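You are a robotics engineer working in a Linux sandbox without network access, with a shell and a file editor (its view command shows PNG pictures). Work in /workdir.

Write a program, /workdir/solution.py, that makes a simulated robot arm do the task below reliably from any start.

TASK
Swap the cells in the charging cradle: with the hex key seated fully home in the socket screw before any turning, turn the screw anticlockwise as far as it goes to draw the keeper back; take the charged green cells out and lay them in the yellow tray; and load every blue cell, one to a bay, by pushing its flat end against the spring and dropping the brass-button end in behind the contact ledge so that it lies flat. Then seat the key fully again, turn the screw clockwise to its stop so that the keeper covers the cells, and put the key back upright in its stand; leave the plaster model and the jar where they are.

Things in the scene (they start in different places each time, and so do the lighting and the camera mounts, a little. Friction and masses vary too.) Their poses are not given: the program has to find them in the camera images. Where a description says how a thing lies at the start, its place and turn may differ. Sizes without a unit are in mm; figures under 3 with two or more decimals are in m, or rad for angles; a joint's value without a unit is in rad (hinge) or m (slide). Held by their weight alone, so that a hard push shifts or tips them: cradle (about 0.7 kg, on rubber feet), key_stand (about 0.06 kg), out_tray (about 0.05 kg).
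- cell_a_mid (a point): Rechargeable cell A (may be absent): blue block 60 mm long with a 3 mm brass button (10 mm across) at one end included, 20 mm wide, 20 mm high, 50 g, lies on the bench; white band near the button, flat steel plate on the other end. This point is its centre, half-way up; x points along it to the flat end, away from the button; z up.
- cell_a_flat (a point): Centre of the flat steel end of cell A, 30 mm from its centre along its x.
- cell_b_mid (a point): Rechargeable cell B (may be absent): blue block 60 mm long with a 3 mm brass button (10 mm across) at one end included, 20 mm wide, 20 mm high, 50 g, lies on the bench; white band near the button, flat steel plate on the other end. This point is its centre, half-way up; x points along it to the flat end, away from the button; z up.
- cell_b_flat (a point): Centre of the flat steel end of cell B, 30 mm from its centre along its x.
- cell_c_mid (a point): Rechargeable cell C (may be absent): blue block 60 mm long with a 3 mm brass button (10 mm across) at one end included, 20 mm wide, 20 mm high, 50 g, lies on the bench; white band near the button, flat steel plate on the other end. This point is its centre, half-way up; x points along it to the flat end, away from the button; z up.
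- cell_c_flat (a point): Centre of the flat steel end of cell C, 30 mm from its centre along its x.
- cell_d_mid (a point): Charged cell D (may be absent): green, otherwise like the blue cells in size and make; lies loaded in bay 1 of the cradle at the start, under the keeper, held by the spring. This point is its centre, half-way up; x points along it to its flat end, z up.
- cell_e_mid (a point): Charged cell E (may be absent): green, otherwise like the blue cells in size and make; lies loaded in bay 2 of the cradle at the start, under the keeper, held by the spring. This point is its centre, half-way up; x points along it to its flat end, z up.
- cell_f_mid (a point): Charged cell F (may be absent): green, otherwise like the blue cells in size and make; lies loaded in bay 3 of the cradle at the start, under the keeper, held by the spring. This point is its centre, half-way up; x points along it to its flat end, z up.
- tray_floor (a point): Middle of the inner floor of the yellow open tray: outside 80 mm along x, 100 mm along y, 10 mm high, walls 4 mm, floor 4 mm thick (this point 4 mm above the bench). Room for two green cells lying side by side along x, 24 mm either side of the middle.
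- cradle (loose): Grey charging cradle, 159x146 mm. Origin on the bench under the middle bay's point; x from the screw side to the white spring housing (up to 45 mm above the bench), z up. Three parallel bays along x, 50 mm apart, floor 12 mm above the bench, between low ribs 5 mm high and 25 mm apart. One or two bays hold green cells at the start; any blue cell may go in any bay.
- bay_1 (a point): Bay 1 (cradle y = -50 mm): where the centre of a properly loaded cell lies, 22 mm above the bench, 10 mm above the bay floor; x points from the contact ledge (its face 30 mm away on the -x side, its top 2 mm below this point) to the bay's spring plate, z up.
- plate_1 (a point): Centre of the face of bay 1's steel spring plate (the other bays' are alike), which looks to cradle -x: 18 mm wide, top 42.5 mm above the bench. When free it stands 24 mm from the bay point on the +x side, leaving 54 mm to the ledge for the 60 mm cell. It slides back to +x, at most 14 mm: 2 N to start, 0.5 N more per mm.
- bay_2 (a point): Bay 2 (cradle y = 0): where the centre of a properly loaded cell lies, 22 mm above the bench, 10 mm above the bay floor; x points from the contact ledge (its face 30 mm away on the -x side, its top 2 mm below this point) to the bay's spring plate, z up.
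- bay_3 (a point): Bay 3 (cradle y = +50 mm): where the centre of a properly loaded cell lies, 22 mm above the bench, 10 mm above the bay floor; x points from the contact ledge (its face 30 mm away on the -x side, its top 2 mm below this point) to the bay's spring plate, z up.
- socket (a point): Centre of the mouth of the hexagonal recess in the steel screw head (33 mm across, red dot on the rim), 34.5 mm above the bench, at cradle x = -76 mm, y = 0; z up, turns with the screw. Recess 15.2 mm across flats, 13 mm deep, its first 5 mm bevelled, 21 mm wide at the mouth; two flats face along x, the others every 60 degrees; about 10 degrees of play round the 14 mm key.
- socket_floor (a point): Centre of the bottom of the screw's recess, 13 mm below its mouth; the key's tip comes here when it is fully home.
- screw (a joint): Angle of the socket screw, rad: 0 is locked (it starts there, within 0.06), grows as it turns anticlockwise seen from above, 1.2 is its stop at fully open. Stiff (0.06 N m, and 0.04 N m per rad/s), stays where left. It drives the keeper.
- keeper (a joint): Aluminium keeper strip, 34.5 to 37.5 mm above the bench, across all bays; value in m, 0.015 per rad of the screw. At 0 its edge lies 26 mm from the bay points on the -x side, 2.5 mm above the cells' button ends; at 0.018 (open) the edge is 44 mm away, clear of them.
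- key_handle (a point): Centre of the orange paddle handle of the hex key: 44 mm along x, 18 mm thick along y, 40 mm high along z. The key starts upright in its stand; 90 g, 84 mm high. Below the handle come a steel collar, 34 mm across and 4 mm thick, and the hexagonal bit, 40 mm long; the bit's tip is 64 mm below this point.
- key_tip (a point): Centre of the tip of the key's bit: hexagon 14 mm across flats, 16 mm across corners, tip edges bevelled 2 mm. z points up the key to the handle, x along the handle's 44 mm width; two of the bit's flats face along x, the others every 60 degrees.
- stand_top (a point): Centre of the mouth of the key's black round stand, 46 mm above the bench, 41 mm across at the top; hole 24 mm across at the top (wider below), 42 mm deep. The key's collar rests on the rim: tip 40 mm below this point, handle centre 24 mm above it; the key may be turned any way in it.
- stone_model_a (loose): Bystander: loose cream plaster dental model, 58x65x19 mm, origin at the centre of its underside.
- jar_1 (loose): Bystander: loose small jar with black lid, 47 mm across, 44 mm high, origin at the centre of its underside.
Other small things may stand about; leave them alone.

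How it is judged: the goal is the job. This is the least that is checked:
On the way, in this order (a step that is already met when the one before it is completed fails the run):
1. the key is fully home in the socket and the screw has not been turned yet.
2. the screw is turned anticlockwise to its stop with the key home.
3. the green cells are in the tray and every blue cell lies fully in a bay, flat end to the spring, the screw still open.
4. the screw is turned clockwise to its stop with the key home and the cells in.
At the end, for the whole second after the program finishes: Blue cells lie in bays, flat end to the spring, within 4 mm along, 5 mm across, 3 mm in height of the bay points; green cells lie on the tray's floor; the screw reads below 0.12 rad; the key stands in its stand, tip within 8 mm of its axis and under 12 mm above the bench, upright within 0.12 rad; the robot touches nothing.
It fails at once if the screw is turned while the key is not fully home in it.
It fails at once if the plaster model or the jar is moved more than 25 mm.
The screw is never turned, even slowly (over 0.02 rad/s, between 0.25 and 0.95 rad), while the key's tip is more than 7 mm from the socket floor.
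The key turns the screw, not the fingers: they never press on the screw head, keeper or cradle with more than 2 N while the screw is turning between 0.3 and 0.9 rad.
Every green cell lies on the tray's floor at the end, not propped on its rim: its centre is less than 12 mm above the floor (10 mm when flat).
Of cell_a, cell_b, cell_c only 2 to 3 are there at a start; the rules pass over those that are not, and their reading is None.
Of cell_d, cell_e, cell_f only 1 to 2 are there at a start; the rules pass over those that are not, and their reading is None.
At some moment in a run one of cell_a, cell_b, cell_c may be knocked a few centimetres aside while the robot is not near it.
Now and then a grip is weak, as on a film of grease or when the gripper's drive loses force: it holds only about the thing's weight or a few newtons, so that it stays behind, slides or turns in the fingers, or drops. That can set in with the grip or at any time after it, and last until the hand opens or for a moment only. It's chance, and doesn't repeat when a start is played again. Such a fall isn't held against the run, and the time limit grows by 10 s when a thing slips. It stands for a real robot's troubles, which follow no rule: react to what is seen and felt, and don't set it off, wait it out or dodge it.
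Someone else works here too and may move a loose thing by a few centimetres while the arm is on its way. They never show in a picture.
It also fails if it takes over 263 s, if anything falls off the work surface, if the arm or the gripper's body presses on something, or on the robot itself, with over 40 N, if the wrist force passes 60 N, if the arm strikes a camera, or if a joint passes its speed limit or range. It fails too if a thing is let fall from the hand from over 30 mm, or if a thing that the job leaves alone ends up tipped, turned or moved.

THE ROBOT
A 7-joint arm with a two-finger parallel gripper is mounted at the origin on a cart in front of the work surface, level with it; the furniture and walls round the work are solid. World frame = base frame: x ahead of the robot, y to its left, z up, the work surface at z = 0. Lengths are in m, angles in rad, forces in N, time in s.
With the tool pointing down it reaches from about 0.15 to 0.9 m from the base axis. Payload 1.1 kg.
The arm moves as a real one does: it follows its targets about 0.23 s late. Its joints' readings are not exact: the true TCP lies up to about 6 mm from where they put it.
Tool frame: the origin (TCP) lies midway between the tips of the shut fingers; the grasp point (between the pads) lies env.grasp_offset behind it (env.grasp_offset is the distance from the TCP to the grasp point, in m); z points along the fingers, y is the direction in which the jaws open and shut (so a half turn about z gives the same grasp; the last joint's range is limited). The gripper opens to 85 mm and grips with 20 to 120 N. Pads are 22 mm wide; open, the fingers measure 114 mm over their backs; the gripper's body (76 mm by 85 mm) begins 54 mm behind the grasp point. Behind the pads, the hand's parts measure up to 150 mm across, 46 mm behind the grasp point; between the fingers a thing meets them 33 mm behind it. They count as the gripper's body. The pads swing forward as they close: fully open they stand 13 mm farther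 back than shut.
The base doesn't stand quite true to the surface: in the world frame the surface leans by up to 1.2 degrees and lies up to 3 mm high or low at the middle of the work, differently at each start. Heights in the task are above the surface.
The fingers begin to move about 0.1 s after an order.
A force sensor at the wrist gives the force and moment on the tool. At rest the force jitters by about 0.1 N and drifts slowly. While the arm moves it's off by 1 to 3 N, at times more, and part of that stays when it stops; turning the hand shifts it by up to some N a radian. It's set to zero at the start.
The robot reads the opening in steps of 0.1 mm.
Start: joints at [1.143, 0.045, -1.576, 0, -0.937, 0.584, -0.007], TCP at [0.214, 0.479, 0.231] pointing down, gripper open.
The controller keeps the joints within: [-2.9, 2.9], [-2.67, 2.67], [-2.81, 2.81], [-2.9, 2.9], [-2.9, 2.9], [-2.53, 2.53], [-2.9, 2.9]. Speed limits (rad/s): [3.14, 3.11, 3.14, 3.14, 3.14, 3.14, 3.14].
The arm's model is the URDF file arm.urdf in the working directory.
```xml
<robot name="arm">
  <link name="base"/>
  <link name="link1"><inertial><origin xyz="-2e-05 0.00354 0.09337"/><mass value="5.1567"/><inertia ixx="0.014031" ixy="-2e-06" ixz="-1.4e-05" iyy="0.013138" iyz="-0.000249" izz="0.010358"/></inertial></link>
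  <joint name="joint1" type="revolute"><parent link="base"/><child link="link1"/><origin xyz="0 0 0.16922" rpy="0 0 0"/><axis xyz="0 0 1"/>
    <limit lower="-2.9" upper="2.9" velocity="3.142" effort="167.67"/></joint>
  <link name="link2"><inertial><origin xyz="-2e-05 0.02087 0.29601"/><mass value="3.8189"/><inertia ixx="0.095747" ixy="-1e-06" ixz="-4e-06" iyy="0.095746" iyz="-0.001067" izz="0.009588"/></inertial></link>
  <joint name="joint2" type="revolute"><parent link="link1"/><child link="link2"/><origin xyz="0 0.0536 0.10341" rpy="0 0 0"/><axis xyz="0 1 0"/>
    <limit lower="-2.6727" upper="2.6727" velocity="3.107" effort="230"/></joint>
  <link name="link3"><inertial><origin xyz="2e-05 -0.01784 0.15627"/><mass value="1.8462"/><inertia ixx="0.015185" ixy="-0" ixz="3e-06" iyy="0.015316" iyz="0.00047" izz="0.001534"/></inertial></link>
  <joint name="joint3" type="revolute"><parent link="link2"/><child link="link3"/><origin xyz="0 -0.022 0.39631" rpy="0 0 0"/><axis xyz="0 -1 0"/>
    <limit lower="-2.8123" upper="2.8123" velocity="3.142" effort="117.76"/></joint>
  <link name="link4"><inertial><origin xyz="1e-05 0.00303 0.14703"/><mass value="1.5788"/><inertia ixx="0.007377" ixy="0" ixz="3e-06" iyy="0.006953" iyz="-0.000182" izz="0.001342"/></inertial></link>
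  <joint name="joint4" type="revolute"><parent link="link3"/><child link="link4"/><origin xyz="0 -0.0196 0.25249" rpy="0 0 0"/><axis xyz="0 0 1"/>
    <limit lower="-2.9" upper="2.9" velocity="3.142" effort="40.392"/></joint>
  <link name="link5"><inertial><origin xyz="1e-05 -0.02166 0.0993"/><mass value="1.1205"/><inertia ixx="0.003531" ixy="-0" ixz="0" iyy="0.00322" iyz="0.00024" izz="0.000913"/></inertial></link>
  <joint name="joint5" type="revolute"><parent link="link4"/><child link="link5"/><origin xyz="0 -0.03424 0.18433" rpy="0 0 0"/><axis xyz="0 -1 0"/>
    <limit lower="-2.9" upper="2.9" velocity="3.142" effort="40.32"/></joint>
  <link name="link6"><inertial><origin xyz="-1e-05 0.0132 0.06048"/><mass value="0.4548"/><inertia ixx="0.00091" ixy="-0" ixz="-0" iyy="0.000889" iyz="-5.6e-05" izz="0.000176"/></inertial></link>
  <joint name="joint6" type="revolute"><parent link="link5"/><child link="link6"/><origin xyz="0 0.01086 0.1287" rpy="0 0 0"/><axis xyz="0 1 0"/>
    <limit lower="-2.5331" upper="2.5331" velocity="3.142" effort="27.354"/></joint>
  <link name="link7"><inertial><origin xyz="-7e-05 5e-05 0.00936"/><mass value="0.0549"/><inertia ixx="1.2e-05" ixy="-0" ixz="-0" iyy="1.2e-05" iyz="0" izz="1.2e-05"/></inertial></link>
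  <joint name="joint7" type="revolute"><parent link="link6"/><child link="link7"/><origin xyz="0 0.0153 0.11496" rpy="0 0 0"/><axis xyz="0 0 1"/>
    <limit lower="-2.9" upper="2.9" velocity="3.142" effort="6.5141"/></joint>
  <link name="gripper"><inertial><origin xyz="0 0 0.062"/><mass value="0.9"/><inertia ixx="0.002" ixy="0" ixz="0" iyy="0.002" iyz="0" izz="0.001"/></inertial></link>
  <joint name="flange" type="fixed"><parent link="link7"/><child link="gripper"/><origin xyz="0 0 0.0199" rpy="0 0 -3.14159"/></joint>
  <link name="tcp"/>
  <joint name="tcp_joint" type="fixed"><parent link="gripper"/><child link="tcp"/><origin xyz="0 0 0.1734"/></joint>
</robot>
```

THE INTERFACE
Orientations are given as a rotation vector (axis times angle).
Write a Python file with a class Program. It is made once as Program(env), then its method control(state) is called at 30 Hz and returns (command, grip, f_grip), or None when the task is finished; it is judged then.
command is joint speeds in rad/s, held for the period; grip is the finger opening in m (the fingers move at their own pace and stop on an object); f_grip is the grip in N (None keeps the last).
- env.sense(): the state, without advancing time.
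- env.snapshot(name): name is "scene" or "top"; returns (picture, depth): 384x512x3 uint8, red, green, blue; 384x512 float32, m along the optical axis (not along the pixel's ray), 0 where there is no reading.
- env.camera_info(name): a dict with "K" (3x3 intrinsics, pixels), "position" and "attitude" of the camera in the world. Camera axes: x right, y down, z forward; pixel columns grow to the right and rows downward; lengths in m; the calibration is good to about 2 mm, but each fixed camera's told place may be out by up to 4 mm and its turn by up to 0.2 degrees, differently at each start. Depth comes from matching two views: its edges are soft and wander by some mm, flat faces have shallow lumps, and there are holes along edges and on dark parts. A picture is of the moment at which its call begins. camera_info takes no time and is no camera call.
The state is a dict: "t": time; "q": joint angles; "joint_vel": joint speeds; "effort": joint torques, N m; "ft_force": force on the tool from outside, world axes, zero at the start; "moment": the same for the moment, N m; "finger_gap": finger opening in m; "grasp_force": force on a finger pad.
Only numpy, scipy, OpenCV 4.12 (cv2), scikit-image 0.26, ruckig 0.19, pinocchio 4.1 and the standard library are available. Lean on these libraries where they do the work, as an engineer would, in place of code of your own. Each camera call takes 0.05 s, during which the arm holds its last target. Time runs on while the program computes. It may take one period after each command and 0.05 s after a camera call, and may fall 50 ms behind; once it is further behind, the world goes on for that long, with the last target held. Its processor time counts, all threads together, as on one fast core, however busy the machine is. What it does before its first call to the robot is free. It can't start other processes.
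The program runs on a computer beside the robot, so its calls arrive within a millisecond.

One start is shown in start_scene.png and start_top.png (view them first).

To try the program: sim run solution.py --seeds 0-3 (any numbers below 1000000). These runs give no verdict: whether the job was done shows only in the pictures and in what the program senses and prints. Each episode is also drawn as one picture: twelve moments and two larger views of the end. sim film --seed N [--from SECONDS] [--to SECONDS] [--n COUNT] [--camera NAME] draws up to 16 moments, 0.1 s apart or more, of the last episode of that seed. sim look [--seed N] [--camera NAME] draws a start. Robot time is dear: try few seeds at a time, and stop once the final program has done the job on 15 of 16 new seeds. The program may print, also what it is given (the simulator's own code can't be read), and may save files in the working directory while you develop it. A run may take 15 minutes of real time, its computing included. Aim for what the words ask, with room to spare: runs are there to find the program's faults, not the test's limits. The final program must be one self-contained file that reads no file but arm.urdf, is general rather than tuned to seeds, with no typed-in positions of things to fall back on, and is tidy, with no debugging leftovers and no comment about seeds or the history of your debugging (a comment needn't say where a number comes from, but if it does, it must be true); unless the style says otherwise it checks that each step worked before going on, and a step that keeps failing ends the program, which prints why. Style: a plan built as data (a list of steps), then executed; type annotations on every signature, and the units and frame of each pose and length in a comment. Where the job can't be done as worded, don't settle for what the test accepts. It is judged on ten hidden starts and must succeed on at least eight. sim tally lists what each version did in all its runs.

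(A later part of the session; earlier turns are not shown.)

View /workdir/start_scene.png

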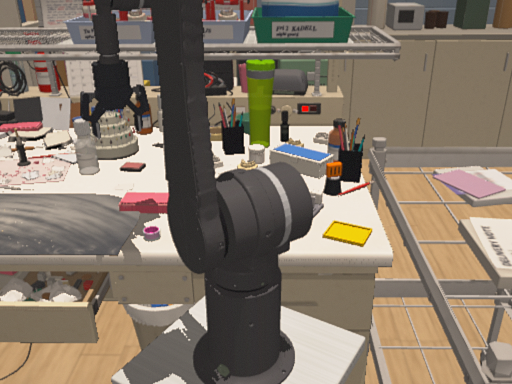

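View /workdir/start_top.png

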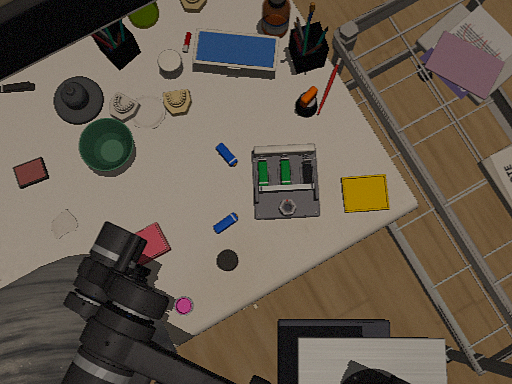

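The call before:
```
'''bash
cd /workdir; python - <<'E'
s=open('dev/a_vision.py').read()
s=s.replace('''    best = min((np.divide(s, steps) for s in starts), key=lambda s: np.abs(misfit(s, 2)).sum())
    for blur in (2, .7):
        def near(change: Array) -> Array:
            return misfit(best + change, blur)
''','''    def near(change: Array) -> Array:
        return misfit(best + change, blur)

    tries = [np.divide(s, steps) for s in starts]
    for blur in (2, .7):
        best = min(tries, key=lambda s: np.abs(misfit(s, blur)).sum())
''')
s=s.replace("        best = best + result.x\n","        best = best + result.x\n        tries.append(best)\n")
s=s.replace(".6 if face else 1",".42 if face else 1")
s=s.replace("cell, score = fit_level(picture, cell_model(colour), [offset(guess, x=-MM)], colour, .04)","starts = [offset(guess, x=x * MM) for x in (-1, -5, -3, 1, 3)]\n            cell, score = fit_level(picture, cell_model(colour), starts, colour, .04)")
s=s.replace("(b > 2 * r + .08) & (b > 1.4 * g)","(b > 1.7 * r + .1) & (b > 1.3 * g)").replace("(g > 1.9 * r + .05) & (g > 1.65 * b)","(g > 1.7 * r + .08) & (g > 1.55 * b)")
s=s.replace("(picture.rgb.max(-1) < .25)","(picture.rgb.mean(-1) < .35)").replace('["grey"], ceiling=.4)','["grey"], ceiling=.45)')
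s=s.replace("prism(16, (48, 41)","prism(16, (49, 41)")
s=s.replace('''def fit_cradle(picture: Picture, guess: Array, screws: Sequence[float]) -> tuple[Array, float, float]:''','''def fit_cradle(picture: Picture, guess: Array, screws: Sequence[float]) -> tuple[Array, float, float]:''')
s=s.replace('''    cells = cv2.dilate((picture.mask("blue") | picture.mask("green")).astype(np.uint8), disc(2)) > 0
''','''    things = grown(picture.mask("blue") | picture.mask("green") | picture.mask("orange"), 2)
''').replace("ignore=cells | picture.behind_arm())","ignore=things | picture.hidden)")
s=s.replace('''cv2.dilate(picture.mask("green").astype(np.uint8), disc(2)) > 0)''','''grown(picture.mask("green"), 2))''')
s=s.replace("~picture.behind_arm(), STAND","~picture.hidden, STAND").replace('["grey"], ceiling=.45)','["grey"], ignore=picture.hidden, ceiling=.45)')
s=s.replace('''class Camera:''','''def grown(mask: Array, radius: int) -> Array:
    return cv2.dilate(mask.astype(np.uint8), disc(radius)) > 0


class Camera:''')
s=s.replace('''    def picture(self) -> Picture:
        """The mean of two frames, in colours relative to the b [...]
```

```text
seed 0: ran (56.49 s, 2.88 s of it while the program computed)
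  peaks (forces smoothed over 0.04 s; joint_speed as a share of its limit): {'wrist_N': 19.69, 'joint_speed': 0.45}; upsets: ['cell_a knocked at 53.7 s']
  printed:
    dev/runs/1799222933266
       1.5 s  match the arm to the camera
      10.2 s    the fingertips are not to be seen
      12.9 s  match the arm to the camera
      20.2 s    the fingertips are not to be seen
      22.8 s  match the arm to the camera
      30.5 s    the fingertips are not to be seen
      33.2 s  match the arm to the camera
      41.3 s    the fingertips are not to be seen
      44.1 s  match the arm to the camera
      51.9 s    the fingertips are not to be seen
      54.5 s  stopped: could not match the arm to the camera in 5 attempts; last: the fingertips are not to be seen
seed 0 drawn, picture: /workdir/pics/film_11_0.png
1 run
        1.5 cradle [-0.0001, 0.0001] -0.0 0.0 0.7898
        1.5 blue [0.3874, 0.3857, 0.01, 3.4212, 0.0, 0.0] 0.9199 0.8973 0.8167
        1.5 blue [0.4544, 0.4321, 0.01, 1.802, 0.0, 0.0] 0.9071 0.9685 0.7816
        1.5 blue [0.5279, 0.4412, 0.01, 2.9623, 0.0, 0.0] 0.9395 0.9763 0.7874
        1.5 green [0.4971, 0.194, 0.022, 6.0878, 0.0, 0.0] 0.8416 0.8783 0.9361
        1.5 key [0.6712, 0.2571, 0.006, 0.0136, 0.0, 0.0] 0.8426
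        1.5 stand [0.6733, 0.2561] 0.7417 0.9794
        1.5 survey [[1.2511, 0.4628]] []
1.5 match the arm to the camera
        10.2 tips [0.0035, -0.0011] 0.4021
10.2   the fingertips are not to be seen
        12.9 cradle [0.0, 0.0] 0.0 0.0 0.7888
        12.9 blue [0.3872, 0.3857, 0.01, 3.4427, 0.0, 0.0] 0.9274 0.8973 0.8189
        12.9 blue [0.4544, 0.4321, 0.01, 1.792, 0.0, 0.0] 0.9092 0.9685 0.7818
        12.9 blue [0.5278, 0.4412, 0.01, 2.9623, 0.0, 0.0] 0.9399 0.9763 0.8012
        12.9 green [0.4971, 0.194, 0.022, 6.0884, 0.0, 0.0] 0.8423 0.8747 0.8964
        12.9 key [0.6716, 0.2573, 0.006, 0.0056, 0.0, 0.0] 0.8393
        12.9 stand [0.6732, 0.256] 0.7421 0.9786
        12.9 survey [[1.1635, 0.4884]] []
12.9 match the arm to the camera
        20.2 tips [0.0036, -0.0014] 0.4214
20.2   the fingertips are not to be seen
        22.8 cradle [0.0, 0.0] 0.0 0.0 0.7892
        22.8 blue [0.3872, 0.3858, 0.01, 3.4615, 0.0, 0.0] 0.9216 0.8978 0.8495
        22.8 blue [0.4543, 0.4322, 0.01, 1.7925, 0.0, 0.0] 0.9071 0.9655 0.7628
        22.8 blue [0.5278, 0.4412, 0.01, 2.9608, 0.0, 0.0] 0.9384 0.9763 0.79
        22.8 green [0.4971, 0.194, 0.022, 6.0916, 0.0, 0.0] 0.8401 0.8915 0.894
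        22.8 key [0.6712, 0.2569, 0.006, -0.005, 0.0, 0.0] 0.839
        22.8 stand [0.6732, 0.256] 0.7439 0.9809
        22.8 survey [[1.1929, 0.4495]] []
22.8 match the arm to the camera
        30.5 tips [0.0039, -0.001] 0.4093
30.5   the fingertips are not to be seen
        33.2 cradle [0.0, 0.0] 0.0 0.0 0.7885
        33.2 blue [0.3871, 0.3855, 0.01, 3.447, 0.0, 0.0] 0.9204 0.8978 0.796
        33.2 blue [0.4546, 0.432, 0.01, 1.7846, 0.0, 0.0] 0.9061 0.9685 0.7985
        33.2 blue [0.5278, 0.4412, 0.01, 2.959, 0.0, 0.0] 0.9385 0.9763 0.8135
        33.2 green [0.497, 0.1942, 0.022, 6.0734, 0.0, 0.0] 0.8392 0.8737 0.9247
        33.2 key [0.6712, 0.2572, 0.006, 0.0183, 0.0, 0.0] 0.8358
        33.2 stand [0.6732, 0.2559] 0.7431 0.9794
        33.2 survey [[1.0566, 0.6071]] []
33.2 match the arm to the camera
        41.3 tips [0.0036, -0.0012] 0.4079
41.3   the fingertips are not to be seen
        44.1 cradle [0.0, 0.0] 0.0 0.0 0.7896
        44.1 blue [0.3872, 0.3857, 0.01, 3.4474, 0.0, 0.0] 0.9264 0.8978 0.8136
        44.1 blue [0.4545, 0.4317, 0.01, 1.7877, 0.0, 0.0] 0.8969 0.9685 0.8303
        44.1 blue [0.5278, 0.4412, 0.01, 2.9614, 0.0, 0.0] 0.9398 0.9763 0.796
        44.1 green [0.4971, 0.1941, 0.022, 6.0775, 0.0, 0.0] 0.8387 0.8737 0.9228
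        44.1 key [0.6712, 0.2571, 0.006, 0.0001, 0.0, 0.0] 0.84
        44.1 stand [0.6732, 0.2559] 0.7433 0.9803
        44.1 survey [[1.1749, 0.5965]] []
44.1 match the arm to the camera
        51.9 tips [0.0039, -0.0014] 0.4156
51.9   the fingertips are not to be seen
        54.5 cradle [-0.0001, 0.0001] -0.0 0.0 0.7898
        54.5 blue [0.3356, 0.3967, 0.01, 3.4534, 0.0, 0.0] 0.9161 0.9113 0.8908
        54.5 blue [0.4545, 0.4321, 0.01, 1.7839, 0.0, 0.0] 0.9047 0.9685 0.8137
        54.5 blue [0.5279, 0.4412, 0.01, 2.9676, 0.0, 0.0] 0.9399 0.9763 0.7928
        54.5 green [0.4971, 0.194, 0.022, 6.0968, 0.0, 0.0] 0.8428 0.8747 0.8722
        54.5 key [0.6712, 0.2572, 0.006, 0.0087, 0.0, 0.0] 0.853
        54.5 stand [0.6732, 0.256] 0.742 0.9786
        54.5 survey [[1.1834, 0.4256]] []
54.5 stopped: could not match the arm to the camera in 5 attempts; last: the fingertips are not to be seen
```

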